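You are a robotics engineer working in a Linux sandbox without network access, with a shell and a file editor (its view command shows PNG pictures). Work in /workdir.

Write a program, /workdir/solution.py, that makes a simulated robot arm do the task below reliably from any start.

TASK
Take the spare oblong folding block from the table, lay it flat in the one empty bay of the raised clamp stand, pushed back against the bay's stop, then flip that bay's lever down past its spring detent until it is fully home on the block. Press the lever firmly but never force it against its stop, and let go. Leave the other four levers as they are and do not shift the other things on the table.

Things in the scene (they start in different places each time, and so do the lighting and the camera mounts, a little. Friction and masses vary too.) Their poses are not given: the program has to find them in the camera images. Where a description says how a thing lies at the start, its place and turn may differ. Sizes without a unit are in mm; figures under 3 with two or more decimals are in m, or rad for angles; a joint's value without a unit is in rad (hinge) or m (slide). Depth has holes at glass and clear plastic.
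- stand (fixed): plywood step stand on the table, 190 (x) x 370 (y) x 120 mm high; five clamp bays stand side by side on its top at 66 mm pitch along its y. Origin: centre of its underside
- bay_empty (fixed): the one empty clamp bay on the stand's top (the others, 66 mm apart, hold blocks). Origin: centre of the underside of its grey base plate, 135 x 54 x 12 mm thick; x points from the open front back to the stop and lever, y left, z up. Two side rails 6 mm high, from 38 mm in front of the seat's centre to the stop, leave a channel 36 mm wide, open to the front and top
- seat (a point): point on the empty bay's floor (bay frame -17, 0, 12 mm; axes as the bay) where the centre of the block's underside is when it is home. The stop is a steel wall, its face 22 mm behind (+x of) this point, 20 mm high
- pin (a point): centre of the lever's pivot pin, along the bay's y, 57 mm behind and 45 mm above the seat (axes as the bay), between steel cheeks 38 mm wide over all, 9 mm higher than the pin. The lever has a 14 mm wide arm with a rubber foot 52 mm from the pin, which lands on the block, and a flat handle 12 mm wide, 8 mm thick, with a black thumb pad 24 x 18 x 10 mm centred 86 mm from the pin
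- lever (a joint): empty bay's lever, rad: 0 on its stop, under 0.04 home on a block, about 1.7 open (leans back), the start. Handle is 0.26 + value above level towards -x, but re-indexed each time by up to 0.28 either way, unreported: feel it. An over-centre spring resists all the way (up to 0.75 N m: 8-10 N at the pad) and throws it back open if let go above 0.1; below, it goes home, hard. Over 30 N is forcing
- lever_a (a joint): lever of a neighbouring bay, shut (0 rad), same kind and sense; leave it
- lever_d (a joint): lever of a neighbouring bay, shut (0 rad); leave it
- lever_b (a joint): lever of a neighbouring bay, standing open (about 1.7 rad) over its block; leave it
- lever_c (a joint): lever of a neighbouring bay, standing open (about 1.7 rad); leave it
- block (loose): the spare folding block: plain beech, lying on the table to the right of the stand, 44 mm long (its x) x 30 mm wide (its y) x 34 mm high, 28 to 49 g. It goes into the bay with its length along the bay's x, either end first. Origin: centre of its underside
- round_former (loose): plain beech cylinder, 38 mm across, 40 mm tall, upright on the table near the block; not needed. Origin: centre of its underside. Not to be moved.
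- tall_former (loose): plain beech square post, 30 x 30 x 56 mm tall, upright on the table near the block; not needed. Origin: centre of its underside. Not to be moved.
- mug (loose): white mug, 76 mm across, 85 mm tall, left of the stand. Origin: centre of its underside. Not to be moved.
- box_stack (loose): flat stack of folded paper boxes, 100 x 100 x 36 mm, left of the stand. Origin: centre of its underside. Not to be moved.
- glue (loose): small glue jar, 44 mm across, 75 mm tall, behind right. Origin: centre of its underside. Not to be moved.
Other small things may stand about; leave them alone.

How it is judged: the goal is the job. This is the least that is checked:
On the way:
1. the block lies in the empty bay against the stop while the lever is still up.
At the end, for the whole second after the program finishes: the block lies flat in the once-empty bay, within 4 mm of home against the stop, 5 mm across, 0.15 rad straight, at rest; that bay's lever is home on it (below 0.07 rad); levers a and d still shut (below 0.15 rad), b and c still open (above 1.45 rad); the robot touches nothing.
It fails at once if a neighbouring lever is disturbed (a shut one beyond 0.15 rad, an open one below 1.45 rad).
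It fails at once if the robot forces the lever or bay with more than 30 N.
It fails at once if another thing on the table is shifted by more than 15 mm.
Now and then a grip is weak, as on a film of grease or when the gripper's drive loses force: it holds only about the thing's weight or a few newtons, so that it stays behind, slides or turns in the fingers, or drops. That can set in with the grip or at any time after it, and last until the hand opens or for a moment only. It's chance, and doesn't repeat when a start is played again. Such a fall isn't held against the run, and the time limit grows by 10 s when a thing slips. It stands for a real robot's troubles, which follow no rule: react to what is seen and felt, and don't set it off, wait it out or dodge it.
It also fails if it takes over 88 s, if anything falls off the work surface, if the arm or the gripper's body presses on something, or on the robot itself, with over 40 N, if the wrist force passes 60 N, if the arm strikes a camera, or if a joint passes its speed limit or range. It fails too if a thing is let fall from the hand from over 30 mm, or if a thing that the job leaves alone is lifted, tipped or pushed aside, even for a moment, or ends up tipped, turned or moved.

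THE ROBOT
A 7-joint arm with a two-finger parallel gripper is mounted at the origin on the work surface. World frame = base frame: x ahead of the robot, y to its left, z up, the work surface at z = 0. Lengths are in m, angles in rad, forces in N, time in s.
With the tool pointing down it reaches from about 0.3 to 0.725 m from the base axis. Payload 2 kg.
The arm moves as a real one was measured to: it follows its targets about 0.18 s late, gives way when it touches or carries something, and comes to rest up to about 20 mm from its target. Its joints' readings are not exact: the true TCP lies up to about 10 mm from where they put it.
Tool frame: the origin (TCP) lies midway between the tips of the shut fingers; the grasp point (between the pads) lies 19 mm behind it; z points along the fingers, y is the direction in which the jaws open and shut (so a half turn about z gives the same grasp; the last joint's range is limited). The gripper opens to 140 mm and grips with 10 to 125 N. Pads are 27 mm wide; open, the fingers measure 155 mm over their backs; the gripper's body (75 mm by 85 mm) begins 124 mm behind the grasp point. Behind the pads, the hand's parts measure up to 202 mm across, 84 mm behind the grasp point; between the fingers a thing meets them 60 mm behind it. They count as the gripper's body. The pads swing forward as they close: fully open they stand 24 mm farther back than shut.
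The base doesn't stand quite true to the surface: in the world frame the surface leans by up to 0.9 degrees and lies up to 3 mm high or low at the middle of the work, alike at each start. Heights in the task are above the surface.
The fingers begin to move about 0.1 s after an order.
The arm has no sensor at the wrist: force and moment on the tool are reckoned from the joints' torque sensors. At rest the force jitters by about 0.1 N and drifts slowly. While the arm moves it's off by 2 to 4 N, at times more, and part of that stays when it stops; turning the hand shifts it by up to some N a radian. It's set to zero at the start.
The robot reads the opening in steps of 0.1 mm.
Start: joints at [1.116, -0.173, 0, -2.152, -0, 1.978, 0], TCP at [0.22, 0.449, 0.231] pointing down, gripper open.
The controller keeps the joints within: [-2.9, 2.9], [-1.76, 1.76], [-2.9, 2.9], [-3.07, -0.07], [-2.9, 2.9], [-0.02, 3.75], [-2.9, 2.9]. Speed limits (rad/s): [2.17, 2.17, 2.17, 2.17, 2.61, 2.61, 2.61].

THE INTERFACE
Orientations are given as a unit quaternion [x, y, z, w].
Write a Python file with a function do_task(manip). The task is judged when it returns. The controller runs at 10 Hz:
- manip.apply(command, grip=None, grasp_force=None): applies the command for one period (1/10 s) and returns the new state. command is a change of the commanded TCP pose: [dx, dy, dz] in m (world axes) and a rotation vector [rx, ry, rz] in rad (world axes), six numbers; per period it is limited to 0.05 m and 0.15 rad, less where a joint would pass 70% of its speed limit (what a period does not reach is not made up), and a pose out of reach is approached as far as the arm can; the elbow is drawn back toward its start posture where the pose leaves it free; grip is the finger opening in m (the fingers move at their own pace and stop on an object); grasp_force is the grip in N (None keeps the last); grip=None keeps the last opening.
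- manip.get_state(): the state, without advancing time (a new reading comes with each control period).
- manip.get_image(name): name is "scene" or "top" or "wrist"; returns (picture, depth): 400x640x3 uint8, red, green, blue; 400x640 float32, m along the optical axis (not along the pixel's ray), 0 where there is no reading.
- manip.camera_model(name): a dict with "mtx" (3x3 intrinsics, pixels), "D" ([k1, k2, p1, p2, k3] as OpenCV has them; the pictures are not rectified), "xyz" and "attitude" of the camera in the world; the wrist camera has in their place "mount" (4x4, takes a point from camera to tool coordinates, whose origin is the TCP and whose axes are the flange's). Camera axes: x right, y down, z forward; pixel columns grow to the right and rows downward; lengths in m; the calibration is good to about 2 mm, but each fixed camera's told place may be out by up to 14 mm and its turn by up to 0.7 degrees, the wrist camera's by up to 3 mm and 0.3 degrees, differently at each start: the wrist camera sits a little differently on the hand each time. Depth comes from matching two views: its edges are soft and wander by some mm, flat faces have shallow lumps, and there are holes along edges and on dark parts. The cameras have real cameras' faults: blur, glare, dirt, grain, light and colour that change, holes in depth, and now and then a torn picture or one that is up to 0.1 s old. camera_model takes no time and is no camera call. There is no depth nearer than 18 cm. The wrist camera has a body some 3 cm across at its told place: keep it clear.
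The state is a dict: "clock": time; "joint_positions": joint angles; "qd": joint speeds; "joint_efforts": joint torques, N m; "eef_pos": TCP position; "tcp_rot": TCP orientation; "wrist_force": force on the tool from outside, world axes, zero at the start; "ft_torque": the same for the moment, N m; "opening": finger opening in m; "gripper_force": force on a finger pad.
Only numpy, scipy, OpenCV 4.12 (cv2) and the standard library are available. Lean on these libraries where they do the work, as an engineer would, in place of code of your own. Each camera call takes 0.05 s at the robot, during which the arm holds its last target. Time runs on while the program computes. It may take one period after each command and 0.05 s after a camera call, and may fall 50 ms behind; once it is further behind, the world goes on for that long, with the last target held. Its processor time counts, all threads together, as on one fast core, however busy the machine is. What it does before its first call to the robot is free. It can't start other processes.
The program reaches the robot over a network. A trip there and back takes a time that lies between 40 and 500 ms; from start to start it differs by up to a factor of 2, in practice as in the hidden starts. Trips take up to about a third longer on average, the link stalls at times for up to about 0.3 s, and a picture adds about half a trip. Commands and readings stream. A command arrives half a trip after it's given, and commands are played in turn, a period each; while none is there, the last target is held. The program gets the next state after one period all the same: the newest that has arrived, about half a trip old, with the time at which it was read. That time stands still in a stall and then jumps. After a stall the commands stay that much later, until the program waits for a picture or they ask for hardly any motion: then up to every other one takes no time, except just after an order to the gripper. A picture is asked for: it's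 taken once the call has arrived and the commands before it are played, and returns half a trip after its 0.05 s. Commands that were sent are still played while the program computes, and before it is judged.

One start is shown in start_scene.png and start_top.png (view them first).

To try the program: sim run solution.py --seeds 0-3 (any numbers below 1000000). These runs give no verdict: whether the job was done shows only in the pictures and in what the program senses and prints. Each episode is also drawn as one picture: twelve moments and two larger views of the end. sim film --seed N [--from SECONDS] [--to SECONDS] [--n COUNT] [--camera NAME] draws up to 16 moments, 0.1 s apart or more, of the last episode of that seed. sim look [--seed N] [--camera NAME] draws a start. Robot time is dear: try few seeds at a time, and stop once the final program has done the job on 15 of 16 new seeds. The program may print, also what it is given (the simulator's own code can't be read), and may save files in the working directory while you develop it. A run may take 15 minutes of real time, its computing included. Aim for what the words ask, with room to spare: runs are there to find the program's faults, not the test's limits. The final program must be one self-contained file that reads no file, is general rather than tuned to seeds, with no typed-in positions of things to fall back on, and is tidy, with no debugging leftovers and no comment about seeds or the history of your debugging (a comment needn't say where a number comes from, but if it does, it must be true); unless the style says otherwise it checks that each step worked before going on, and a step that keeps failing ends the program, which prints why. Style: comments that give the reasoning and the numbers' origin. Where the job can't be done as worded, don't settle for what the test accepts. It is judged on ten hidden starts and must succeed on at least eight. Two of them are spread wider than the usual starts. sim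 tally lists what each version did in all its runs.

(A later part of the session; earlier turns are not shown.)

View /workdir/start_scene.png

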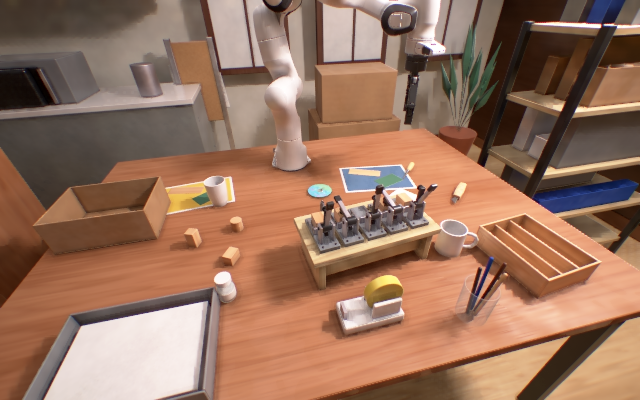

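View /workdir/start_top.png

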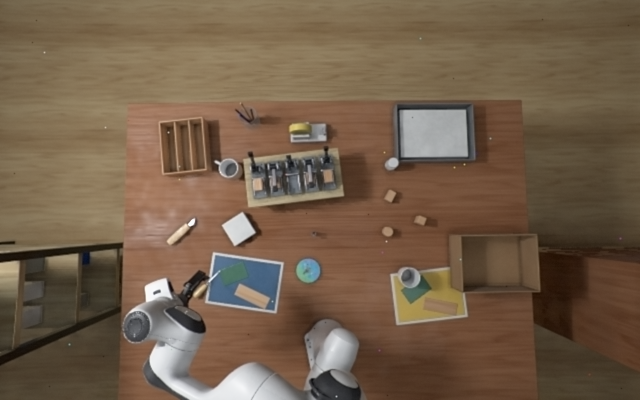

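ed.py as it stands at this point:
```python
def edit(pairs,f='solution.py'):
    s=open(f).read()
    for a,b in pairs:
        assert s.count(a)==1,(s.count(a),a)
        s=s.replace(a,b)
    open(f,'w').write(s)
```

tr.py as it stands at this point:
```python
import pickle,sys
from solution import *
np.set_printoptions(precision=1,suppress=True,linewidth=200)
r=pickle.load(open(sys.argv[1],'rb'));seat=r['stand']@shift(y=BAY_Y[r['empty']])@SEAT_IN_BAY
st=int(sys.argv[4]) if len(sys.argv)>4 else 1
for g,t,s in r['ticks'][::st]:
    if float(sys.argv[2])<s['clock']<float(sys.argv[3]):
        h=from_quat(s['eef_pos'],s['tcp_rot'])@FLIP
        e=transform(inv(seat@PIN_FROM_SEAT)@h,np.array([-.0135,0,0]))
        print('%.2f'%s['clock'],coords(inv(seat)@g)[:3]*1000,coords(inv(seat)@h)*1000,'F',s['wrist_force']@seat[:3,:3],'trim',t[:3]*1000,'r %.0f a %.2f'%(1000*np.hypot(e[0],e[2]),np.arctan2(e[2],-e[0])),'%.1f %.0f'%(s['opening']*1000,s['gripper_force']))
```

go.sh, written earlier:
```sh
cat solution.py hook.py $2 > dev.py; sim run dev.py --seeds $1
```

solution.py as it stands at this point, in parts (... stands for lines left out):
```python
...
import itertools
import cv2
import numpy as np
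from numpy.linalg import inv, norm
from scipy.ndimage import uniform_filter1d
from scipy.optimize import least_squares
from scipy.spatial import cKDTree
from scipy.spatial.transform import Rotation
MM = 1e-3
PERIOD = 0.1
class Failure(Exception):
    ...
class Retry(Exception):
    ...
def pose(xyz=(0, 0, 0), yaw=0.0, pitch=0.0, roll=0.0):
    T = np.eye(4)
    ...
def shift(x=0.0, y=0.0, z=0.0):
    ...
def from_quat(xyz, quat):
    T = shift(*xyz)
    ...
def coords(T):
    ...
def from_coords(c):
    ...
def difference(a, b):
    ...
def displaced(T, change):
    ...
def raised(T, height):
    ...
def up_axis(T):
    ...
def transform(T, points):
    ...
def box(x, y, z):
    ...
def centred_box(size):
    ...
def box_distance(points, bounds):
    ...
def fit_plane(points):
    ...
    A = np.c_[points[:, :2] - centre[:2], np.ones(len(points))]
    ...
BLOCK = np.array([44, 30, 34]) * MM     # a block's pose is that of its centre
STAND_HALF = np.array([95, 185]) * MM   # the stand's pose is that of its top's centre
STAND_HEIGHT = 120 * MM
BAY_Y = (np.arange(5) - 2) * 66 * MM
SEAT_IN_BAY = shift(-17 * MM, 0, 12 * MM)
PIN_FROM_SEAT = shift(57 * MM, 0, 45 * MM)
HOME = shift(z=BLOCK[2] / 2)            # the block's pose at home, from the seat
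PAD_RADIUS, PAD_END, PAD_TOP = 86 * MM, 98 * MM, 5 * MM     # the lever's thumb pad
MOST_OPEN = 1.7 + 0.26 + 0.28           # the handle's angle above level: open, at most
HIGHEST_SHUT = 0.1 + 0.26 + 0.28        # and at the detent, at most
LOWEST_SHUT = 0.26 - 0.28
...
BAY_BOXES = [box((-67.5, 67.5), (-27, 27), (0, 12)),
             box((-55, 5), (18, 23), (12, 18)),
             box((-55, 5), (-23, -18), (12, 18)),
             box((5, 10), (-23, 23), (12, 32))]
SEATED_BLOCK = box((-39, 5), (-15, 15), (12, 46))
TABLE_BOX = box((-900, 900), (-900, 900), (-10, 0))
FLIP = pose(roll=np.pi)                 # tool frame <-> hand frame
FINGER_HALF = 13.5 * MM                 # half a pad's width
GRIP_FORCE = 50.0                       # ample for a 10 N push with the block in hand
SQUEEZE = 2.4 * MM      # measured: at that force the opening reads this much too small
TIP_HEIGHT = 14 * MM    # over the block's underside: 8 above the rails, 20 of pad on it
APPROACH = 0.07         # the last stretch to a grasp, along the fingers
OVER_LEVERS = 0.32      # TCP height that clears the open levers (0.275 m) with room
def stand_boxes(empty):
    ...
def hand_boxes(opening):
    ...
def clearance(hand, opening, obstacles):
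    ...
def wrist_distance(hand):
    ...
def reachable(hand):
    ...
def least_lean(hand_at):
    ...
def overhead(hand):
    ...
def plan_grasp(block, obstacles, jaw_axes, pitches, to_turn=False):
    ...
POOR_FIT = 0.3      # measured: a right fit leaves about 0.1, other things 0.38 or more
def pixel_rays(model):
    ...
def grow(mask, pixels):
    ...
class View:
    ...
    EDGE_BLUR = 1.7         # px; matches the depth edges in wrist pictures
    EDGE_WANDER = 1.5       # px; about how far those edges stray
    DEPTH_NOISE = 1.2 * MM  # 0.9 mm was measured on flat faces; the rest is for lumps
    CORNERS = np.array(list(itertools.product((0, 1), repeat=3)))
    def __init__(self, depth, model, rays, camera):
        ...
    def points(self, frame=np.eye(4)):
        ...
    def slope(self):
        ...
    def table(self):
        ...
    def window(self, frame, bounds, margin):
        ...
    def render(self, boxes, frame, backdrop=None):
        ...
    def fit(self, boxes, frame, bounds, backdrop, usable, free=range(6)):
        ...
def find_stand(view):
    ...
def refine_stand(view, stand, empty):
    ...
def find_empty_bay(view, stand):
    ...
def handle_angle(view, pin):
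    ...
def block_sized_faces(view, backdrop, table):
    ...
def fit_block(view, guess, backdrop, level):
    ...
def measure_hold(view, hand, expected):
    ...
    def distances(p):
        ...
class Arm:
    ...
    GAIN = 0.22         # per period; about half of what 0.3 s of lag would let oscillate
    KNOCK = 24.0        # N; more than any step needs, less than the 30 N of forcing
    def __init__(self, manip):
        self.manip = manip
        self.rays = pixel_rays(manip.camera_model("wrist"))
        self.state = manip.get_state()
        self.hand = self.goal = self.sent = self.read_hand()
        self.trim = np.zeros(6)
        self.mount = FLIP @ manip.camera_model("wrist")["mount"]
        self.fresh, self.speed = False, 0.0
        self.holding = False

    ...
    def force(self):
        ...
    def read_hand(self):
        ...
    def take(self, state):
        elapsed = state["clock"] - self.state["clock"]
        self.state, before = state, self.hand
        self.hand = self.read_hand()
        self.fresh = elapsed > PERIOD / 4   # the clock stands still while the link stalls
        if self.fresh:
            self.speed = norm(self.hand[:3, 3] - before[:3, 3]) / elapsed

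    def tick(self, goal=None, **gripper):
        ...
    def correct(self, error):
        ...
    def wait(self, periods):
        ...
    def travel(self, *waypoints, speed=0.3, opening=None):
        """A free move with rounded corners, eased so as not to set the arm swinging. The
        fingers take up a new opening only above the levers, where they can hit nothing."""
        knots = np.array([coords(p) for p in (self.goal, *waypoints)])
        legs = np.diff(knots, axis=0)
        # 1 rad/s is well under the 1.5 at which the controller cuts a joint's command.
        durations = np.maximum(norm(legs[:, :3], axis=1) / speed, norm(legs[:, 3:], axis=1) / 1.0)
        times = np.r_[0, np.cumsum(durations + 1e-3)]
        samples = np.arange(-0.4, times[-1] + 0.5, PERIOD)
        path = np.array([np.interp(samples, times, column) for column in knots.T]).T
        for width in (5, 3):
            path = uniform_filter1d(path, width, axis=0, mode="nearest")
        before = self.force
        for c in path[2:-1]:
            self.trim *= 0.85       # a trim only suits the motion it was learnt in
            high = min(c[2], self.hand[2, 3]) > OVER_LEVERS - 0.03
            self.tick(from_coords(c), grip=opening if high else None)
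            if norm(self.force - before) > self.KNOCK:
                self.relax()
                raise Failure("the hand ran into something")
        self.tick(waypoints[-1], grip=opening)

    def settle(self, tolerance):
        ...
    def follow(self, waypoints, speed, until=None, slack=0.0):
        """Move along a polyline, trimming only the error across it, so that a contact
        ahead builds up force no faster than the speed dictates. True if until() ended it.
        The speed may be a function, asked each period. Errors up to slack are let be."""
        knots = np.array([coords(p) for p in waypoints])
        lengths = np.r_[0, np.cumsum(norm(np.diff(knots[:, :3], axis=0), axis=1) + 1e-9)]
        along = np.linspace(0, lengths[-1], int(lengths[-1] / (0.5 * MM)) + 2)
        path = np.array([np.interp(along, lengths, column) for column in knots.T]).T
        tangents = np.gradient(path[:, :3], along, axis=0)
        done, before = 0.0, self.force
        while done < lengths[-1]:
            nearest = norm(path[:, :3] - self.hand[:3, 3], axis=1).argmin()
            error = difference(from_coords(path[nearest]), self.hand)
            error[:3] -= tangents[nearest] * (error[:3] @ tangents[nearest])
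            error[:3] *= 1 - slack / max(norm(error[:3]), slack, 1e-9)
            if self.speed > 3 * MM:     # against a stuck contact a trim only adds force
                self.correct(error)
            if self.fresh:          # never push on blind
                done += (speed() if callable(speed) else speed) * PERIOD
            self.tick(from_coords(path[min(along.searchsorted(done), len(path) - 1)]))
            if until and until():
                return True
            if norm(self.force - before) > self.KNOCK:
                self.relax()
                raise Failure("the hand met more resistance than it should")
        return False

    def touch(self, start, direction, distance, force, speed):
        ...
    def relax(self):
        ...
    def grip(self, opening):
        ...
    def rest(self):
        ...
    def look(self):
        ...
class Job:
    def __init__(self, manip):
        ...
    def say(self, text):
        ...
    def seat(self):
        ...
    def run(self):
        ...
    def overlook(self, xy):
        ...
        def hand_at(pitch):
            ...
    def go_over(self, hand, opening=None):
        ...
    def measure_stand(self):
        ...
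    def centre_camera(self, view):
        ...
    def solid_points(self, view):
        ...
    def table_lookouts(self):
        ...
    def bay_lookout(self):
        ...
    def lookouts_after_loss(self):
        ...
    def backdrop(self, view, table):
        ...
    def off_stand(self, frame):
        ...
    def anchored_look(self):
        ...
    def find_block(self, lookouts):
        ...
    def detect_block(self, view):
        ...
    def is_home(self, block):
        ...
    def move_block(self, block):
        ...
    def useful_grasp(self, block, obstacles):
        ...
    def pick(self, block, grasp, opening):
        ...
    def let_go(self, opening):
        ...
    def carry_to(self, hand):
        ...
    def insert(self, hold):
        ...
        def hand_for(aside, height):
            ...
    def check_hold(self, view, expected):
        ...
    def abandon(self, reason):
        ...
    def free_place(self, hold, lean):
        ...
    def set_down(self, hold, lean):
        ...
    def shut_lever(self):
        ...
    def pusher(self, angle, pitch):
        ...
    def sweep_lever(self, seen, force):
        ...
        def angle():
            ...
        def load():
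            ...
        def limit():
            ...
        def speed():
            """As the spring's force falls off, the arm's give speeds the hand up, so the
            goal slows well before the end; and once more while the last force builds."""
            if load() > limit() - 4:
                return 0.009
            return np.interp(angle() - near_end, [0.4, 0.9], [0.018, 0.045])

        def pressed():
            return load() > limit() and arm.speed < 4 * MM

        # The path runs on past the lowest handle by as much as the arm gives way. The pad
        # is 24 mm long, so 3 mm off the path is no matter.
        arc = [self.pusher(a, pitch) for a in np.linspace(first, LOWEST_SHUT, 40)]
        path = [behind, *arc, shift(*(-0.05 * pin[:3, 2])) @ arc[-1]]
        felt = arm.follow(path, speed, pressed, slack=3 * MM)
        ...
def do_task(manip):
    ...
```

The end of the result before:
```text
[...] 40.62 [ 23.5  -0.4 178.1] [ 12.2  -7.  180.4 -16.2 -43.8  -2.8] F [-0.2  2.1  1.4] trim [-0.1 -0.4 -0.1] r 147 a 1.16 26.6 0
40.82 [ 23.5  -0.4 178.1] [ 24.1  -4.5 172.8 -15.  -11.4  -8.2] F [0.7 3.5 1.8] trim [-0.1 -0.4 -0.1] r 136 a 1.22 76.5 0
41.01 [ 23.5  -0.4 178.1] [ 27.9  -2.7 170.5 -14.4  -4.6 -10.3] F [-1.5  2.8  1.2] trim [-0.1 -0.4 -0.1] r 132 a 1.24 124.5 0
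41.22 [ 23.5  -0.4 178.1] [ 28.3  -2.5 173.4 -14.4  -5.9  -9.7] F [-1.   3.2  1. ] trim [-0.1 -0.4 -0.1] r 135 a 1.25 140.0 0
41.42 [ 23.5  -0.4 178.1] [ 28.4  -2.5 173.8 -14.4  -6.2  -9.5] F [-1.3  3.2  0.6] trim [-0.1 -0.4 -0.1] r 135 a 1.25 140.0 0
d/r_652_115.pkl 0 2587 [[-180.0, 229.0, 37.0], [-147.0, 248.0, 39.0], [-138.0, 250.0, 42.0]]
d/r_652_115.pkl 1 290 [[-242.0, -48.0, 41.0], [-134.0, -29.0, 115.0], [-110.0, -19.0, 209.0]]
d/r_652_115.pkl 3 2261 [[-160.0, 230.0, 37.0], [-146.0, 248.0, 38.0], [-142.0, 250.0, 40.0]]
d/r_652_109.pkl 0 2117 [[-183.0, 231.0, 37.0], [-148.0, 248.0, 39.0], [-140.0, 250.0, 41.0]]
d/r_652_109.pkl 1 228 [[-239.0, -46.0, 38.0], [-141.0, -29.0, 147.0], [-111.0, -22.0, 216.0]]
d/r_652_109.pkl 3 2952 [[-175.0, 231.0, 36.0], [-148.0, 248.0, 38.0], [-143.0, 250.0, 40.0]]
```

```bash
cd /workdir; python3 - <<'E'
from ed import edit
edit([
("""        self.fresh, self.speed = False, 0.0
""","""        self.fresh, self.speed = False, 0.0
        self.last_force = self.force
"""),
("""        self.state, before = state, self.hand
        self.hand = self.read_hand()
        self.fresh = elapsed > PERIOD / 4   # the clock stands still while the link stalls
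        if self.fresh:
            self.speed = norm(self.hand[:3, 3] - before[:3, 3]) / elapsed
""","""        last_hand, last_force = self.hand, self.force
        self.state = state
        self.hand = self.read_hand()
        self.fresh = elapsed > PERIOD / 4   # the clock stands still while the link stalls
        if self.fresh:
            self.speed = norm(self.hand[:3, 3] - last_hand[:3, 3]) / elapsed
            self.last_force = last_force

    def guard(self, before):
        \"\"\"Give up on too much force. It must show in two readings, since even a light tap
        on a hard stop can make one of them spike.\"\"\"
        if min(norm(self.force - before), norm(self.last_force - before)) > self.KNOCK:
            self.relax()
            raise Failure("the hand met more resistance than it should")
"""),
("""            if norm(self.force - before) > self.KNOCK:
                self.relax()
                raise Failure("the hand ran into something")
""","""            self.guard(before)
"""),
("""            if norm(self.force - before) > self.KNOCK:
                self.relax()
                raise Failure("the hand met more resistance than it should")
        return False""","""            self.guard(before)
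        return False"""),
("""            \"\"\"As the spring's force falls off, the arm's give speeds the hand up, so the
            goal slows well before the end; and once more while the last force builds.\"\"\"
            if load() > limit() - 4:
                return 0.009
            return np.interp(angle() - near_end, [0.4, 0.9], [0.018, 0.045])
""","""            \"\"\"As the spring's force falls off, the arm's give speeds the hand up. So the
            goal slows well before the end and waits whenever the hand runs fast; it slows
            once more while the last force builds.\"\"\"
            if load() > limit() - 4:
                return 0.009
            wanted = np.interp(angle() - near_end, [0.5, 1.1], [0.018, 0.045])
            return np.clip(2 * wanted - arm.speed, 0, wanted)
"""),
("""        def pressed():
            return load() > limit() and arm.speed < 4 * MM
""","""        def pressed():
            return load() > limit() and arm.speed < 4 * MM
"""),
])
import pickle
from solution import *
for f in ('d/r_652_115.pkl','d/r_652_109.pkl'):
    r=pickle.load(open(f,'rb'));rays=pixel_rays(r['model'])
    d,cam,hand,s=r['views'][1];v=View(d,r['model'],rays,cam);P=v.points(r['stand'])[v.valid]+[0,0,.12]
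    P=P[norm(P[:,:2]-[-.24,-.047],axis=1)<.025];print('upright thing top mm',P[:,2].max()*1000)
E
bash go.sh 1012,1010 | grep -v ' fit '; for f in $(ls -t d/r_* | head -2); do python3 tr.py $f 33 42 2 | awk '{print $1,$(NF-4),$(NF-2)}' | tr '\n' '|'; echo; done
```

```text
upright thing top mm 58.64998593926429
upright thing top mm 57.43005394935607
seed 1012: ran (44.31 s, 0.88 s of it while the program computed)
  peaks (forces smoothed over 0.04 s; joint_speed as a share of its limit): {'wrist_N': 14.03, 'joint_speed': 0.5}
  printed:
      3.8 s  bay 5 from the right is empty
     13.3 s  the block is in the hand
          hold [-0.8  0.   4.5  0.   3.5  0. ] [ 0.2  0.   4.   0.  -2.2  0. ]
     22.9 s  touched down -0.2 mm above the floor
     28.4 s  the block lies (0.1, 2.4, -0.3) mm from home
     39.8 s  pressed with 15 N at 0.19 rad
     42.9 s  the lever is home, its handle 0.25 rad above level
     42.9 s  done
    d/r_579_151.pkl mount y 12.034262761111636
seed 1010: ran (41.8 s, 0.93 s of it while the program computed)
  peaks (forces smoothed over 0.04 s; joint_speed as a share of its limit): {'wrist_N': 15.43, 'joint_speed': 0.47}
  printed:
      4.0 s  bay 2 from the right is empty
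     13.4 s  the block is in the hand
          hold [-0.9  0.   4.   0.   3.6  0. ] [ 0.6  0.  -2.2  0.  37.1  0. ]
     20.3 s  touched down 0.1 mm above the floor
     25.9 s  the block lies (-1.0, -2.7, -0.1) mm from home
     37.4 s  pressed with 15 N at 0.50 rad
     40.4 s  the lever is home, its handle 0.53 rad above level
     40.4 s  done
    d/r_637_92.pkl mount y 8.710596446688966
seed 1010 drawn, picture: /workdir/pics/film_49_1010.png
seed 1012 drawn, picture: /workdir/pics/film_49_1012.png
2 run
33.11 86 1.80|33.30 86 1.71|33.51 86 1.63|33.71 86 1.55|33.91 86 1.47|34.11 86 1.41|34.31 86 1.35|34.51 86 1.29|34.71 87 1.22|34.91 87 1.16|35.11 87 1.09|35.31 86 1.02|35.51 86 0.96|35.71 86 0.91|35.91 87 0.85|36.11 87 0.79|36.31 86 0.72|36.51 85 0.65|36.71 84 0.57|36.91 83 0.50|37.11 82 0.43|37.31 79 0.37|37.51 77 0.31|37.70 76 0.27|37.91 76 0.27|38.11 76 0.26|38.31 76 0.26|38.51 76 0.26|38.71 76 0.26|38.91 76 0.25|39.11 76 0.25|39.31 76 0.25|39.51 76 0.25|39.71 76 0.25|39.91 76 0.25|40.11 76 0.26|40.30 76 0.26|40.51 76 0.29|40.71 77 0.42|40.91 83 0.57|41.10 88 0.67|41.31 99 0.79|41.51 126 0.95|41.71 147 1.09|41.90 145 1.18|
33.03 81 1.23|33.23 79 1.16|33.43 78 1.09|33.63 78 1.04|33.83 77 0.96|34.03 77 0.85|34.23 77 0.72|34.42 77 0.58|34.42 77 0.58|34.83 77 0.58|35.02 77 0.58|35.23 77 0.57|35.43 77 0.57|35.63 77 0.57|35.83 77 0.57|36.03 77 0.57|36.23 77 0.57|36.43 77 0.56|36.63 77 0.56|36.83 77 0.56|37.02 77 0.56|37.23 77 0.56|37.42 77 0.56|37.63 77 0.56|37.83 77 0.57|38.02 77 0.58|38.23 80 0.61|38.43 87 0.73|38.62 94 0.84|38.83 102 0.91|39.03 126 0.99|39.23 150 1.08|39.42 153 1.16|39.63 141 1.21|39.83 139 1.23|40.03 142 1.24|40.23 142 1.24|
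```

```bash
cd /workdir; sim run solution.py --seeds 2000-2007 | grep -v -e drawn -e printed -e 'is empty' -e 'in the hand'; sim run solution.py --seeds 2008-2015 | grep -v -e drawn -e printed -e 'is empty' -e 'in the hand'; python3 - <<'E'
import cv2,glob,numpy as np
W=[]
for s in range(2000,2016):
    im=cv2.imread(sorted(glob.glob('pics/film_*_%d.png'%s))[-1])
    w=im[690:1090,:600].copy();cv2.putText(w,str(s),(5,25),0,.8,(0,255,255),2);W.append(cv2.resize(w,None,fx=.8,fy=.8,interpolation=cv2.INTER_AREA))
cv2.imwrite('a.png',np.vstack([np.hstack(W[i:i+4]) for i in range(0,16,4)]))
E
```

View /workdir/a.png

```text
seed 2000: ran (43.06 s, 0.94 s of it while the program computed)
  peaks (forces smoothed over 0.04 s; joint_speed as a share of its limit): {'wrist_N': 16.33, 'joint_speed': 0.46}
     21.6 s  touched down 0.3 mm above the floor
     27.1 s  the block lies (-0.1, -0.6, 0.1) mm from home
     38.6 s  pressed with 16 N at 0.06 rad
     41.7 s  the lever is home, its handle 0.10 rad above level
     41.7 s  done
seed 2001: ran (45.08 s, 0.87 s of it while the program computed)
  peaks (forces smoothed over 0.04 s; joint_speed as a share of its limit): {'wrist_N': 16.83, 'joint_speed': 0.55}
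     22.8 s  touched down -0.1 mm above the floor
     29.2 s  the block lies (-1.0, -1.2, -0.0) mm from home
     40.6 s  pressed with 15 N at 0.12 rad
     43.7 s  the lever is home, its handle 0.18 rad above level
     43.7 s  done
seed 2002: ran (40.44 s, 0.94 s of it while the program computed)
  peaks (forces smoothed over 0.04 s; joint_speed as a share of its limit): {'wrist_N': 15.67, 'joint_speed': 0.36}
     20.3 s  touched down -0.4 mm above the floor
     25.1 s  the block lies (-1.4, 0.7, 0.1) mm from home
     36.3 s  pressed with 15 N at 0.47 rad
     39.0 s  the lever is home, its handle 0.52 rad above level
     39.0 s  done
seed 2003: ran (41.38 s, 0.92 s of it while the program computed)
  peaks (forces smoothed over 0.04 s; joint_speed as a share of its limit): {'wrist_N': 15.52, 'joint_speed': 0.45}
     12.4 s  a bad grip: 31.7 mm wide with 16 N
     21.4 s  touched down 0.1 mm above the floor
     26.4 s  the block lies (-1.0, -1.6, -0.0) mm from home
     37.5 s  pressed with 15 N at 0.39 rad
     40.0 s  the lever is home, its handle 0.41 rad above level
     40.0 s  done
seed 2004: ran (43.23 s, 0.82 s of it while the program computed)
  peaks (forces smoothed over 0.04 s; joint_speed as a share of its limit): {'wrist_N': 14.53, 'joint_speed': 0.37}
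     22.0 s  touched down 0.0 mm above the floor
     27.3 s  the block lies (-0.4, -0.6, 0.1) mm from home
     38.8 s  pressed with 15 N at 0.37 rad
     41.8 s  the lever is home, its handle 0.40 rad above level
     41.8 s  done
seed 2005: ran (41.48 s, 0.82 s of it while the program computed)
  peaks (forces smoothed over 0.04 s; joint_speed as a share of its limit): {'wrist_N': 14.3, 'joint_speed': 0.43}
     20.8 s  touched down -0.2 mm above the floor
     26.1 s  the block lies (-0.4, -2.3, -0.1) mm from home
     37.1 s  pressed with 15 N at 0.49 rad
     40.1 s  the lever is home, its handle 0.54 rad above level
     40.1 s  done
seed 2006: ran (41.86 s, 0.92 s of it while the program computed)
  peaks (forces smoothed over 0.04 s; joint_speed as a share of its limit): {'wrist_N': 16.59, 'joint_speed': 0.34}
     13.4 s  a bad grip: 32.2 mm wide with 4 N
     22.1 s  touched down -0.1 mm above the floor
     26.9 s  the block lies (-1.0, -1.0, 0.0) mm from home
     37.8 s  pressed with 15 N at 0.18 rad
     40.5 s  the lever is home, its handle 0.23 rad above level
     40.5 s  done
seed 2007: ran (59.25 s, 1.2 s of it while the program computed)
  peaks (forces smoothed over 0.04 s; joint_speed as a share of its limit): {'wrist_N': 17.12, 'joint_speed': 0.56}
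     22.9 s  touched down -0.0 mm above the floor
     28.5 s  the block lies (-2.2, 2.3, -0.1) mm from home
     38.4 s  touched down 0.9 mm above the floor
     43.6 s  the block lies (-1.4, -2.7, -0.1) mm from home
     54.9 s  pressed with 16 N at 0.20 rad
     57.8 s  the lever is home, its handle 0.25 rad above level
     57.8 s  done
8 run
seed 2008: ran (41.77 s, 0.89 s of it while the program computed)
  peaks (forces smoothed over 0.04 s; joint_speed as a share of its limit): {'wrist_N': 14.93, 'joint_speed': 0.51}
     21.7 s  touched down 0.1 mm above the floor
     26.7 s  the block lies (-0.5, -2.5, -0.3) mm from home
     37.4 s  pressed with 15 N at 0.05 rad
     40.4 s  the lever is home, its handle 0.11 rad above level
     40.4 s  done
seed 2009: ran (41.29 s, 0.92 s of it while the program computed)
  peaks (forces smoothed over 0.04 s; joint_speed as a share of its limit): {'wrist_N': 15.29, 'joint_speed': 0.46}
     20.8 s  touched down -0.1 mm above the floor
     25.8 s  the block lies (0.1, -0.8, 0.0) mm from home
     36.9 s  pressed with 15 N at 0.17 rad
     39.9 s  the lever is home, its handle 0.22 rad above level
     39.9 s  done
seed 2010: ran (41.8 s, 0.94 s of it while the program computed)
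  peaks (forces smoothed over 0.04 s; joint_speed as a share of its limit): {'wrist_N': 15.5, 'joint_speed': 0.51}
     21.2 s  touched down 0.5 mm above the floor
     26.2 s  the block lies (-1.0, -2.7, -0.2) mm from home
     37.0 s  pressed with 15 N at 0.31 rad
     40.4 s  the lever is home, its handle 0.34 rad above level
     40.4 s  done
seed 2011: ran (47.77 s, 0.94 s of it while the program computed)
  peaks (forces smoothed over 0.04 s; joint_speed as a share of its limit): {'wrist_N': 16.69, 'joint_speed': 0.61}
     25.9 s  touched down -0.2 mm above the floor
     31.4 s  the block lies (-0.5, -1.8, 0.1) mm from home
     43.5 s  pressed with 15 N at 0.35 rad
     46.4 s  the lever is home, its handle 0.39 rad above level
     46.4 s  done
seed 2012: ran (42.09 s, 0.82 s of it while the program computed)
  peaks (forces smoothed over 0.04 s; joint_speed as a share of its limit): {'wrist_N': 15.89, 'joint_speed': 0.54}
     20.3 s  touched down 0.1 mm above the floor
     25.3 s  the block lies (-0.9, -2.9, 0.2) mm from home
     37.6 s  pressed with 15 N at 0.33 rad
     40.7 s  the lever is home, its handle 0.41 rad above level
     40.7 s  done
seed 2013: ran (41.23 s, 0.85 s of it while the program computed)
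  peaks (forces smoothed over 0.04 s; joint_speed as a share of its limit): {'wrist_N': 15.71, 'joint_speed': 0.39}
     20.5 s  touched down 0.1 mm above the floor
     25.7 s  the block lies (-0.7, -0.5, 0.2) mm from home
     36.9 s  pressed with 15 N at 0.12 rad
     39.8 s  the lever is home, its handle 0.16 rad above level
     39.8 s  done
seed 2014: ran (52.68 s, 0.94 s of it while the program computed)
  peaks (forces smoothed over 0.04 s; joint_speed as a share of its limit): {'wrist_N': 16.89, 'joint_speed': 0.39}
     13.8 s  the block slipped out of the fingers
     17.0 s  the block lies (-70.7, -288.7, -136.1) mm from home
     22.9 s  a bad grip: 31.6 mm wide with 21 N
     32.0 s  touched down -5.1 mm above the floor
     37.6 s  the block lies (-1.8, -0.2, -0.2) mm from home
     48.3 s  pressed with 15 N at 0.15 rad
     51.3 s  the lever is home, its handle 0.16 rad above level
     51.3 s  done
seed 2015: ran (39.69 s, 0.95 s of it while the program computed)
  peaks (forces smoothed over 0.04 s; joint_speed as a share of its limit): {'wrist_N': 16.48, 'joint_speed': 0.34}
     19.2 s  touched down -0.7 mm above the floor
     24.2 s  the block lies (-0.5, -2.2, 0.1) mm from home
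     35.5 s  pressed with 15 N at 0.33 rad
     38.3 s  the lever is home, its handle 0.40 rad above level
     38.3 s  done
8 run
```

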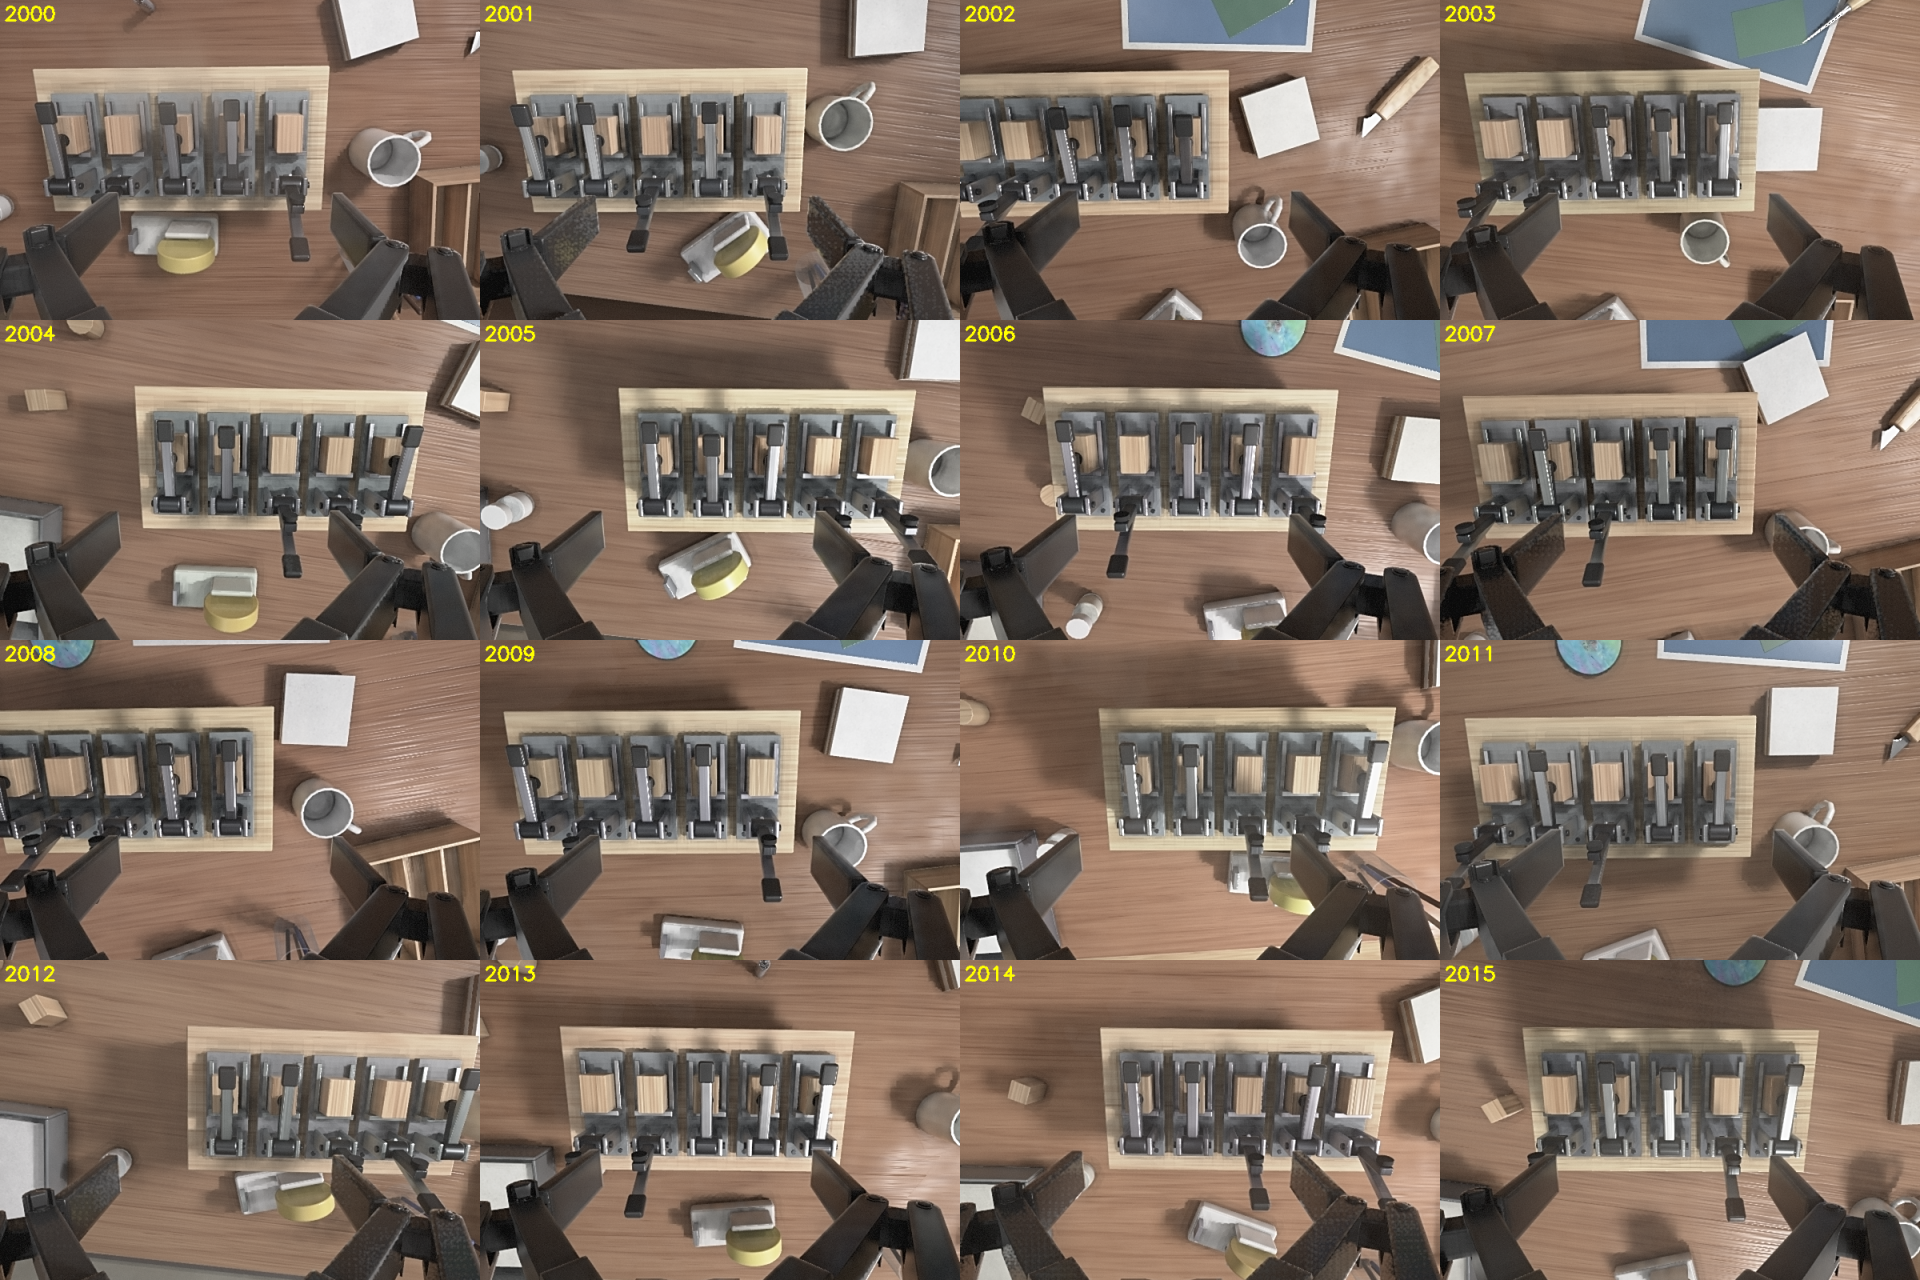

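```bash
cd /workdir; rm -rf d __pycache__ a.png b.png v[0-9]*.py ex*.py body2.py vis.py tr.py ed.py hook.py dev.py drop*.py chk*.py go.sh; ls; grep -n -i -E 'seed|open\(|pickle|debug' solution.py; sim tally | tail -25
```

```text
pics
solution.py
start_scene.png
start_top.png
versions 1-3: 8 runs
version 4, dev.py: 1 runs, on seeds 0; peak wrist force 6 N, highest fall 0 mm, largest shift of a thing to be left alone 0 mm
version 5, dev.py: 2 runs, on seeds 0-1; peak wrist force 19 N, highest fall 0 mm, largest shift of a thing to be left alone 0 mm
version 6, dev.py: 4 runs, on seeds 10-11,16,20; peak wrist force 26 N, highest fall 0 mm, largest shift of a thing to be left alone 0 mm
version 7, dev.py: 3 runs, on seeds 12-13,16; peak wrist force 17 N, highest fall 112 mm, largest shift of a thing to be left alone 2 mm
version 8, dev.py: 3 runs, on seeds 12-14; peak wrist force 15 N, highest fall 126 mm, largest shift of a thing to be left alone 0 mm
version 9, dev.py: 3 runs, on seeds 15,17,19; peak wrist force 17 N, highest fall 13 mm, largest shift of a thing to be left alone 0 mm
version 10, dev.py: 5 runs, on seeds 14,18,22,25,29; peak wrist force 17 N, highest fall 0 mm, largest shift of a thing to be left alone 0 mm
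version 11, dev.py: 1 runs, on seeds 1; peak wrist force 18 N, highest fall 0 mm, largest shift of a thing to be left alone 0 mm
version 12, solution.py: 16 runs, on seeds 1000-1015; peak wrist force 18 N, highest fall 0 mm, largest shift of a thing to be left alone 0 mm
version 13, dev.py: 1 runs, on seeds 1012; peak wrist force 15 N, highest fall 0 mm, largest shift of a thing to be left alone 0 mm
version 14, dev.py: 2 runs, on seeds 1010,1012; peak wrist force 15 N, highest fall 0 mm, largest shift of a thing to be left alone 0 mm
version 15, solution.py as it stands: 16 runs, on seeds 2000-2015; peak wrist force 17 N, highest fall 1 mm, largest shift of a thing to be left alone 0 mm
```

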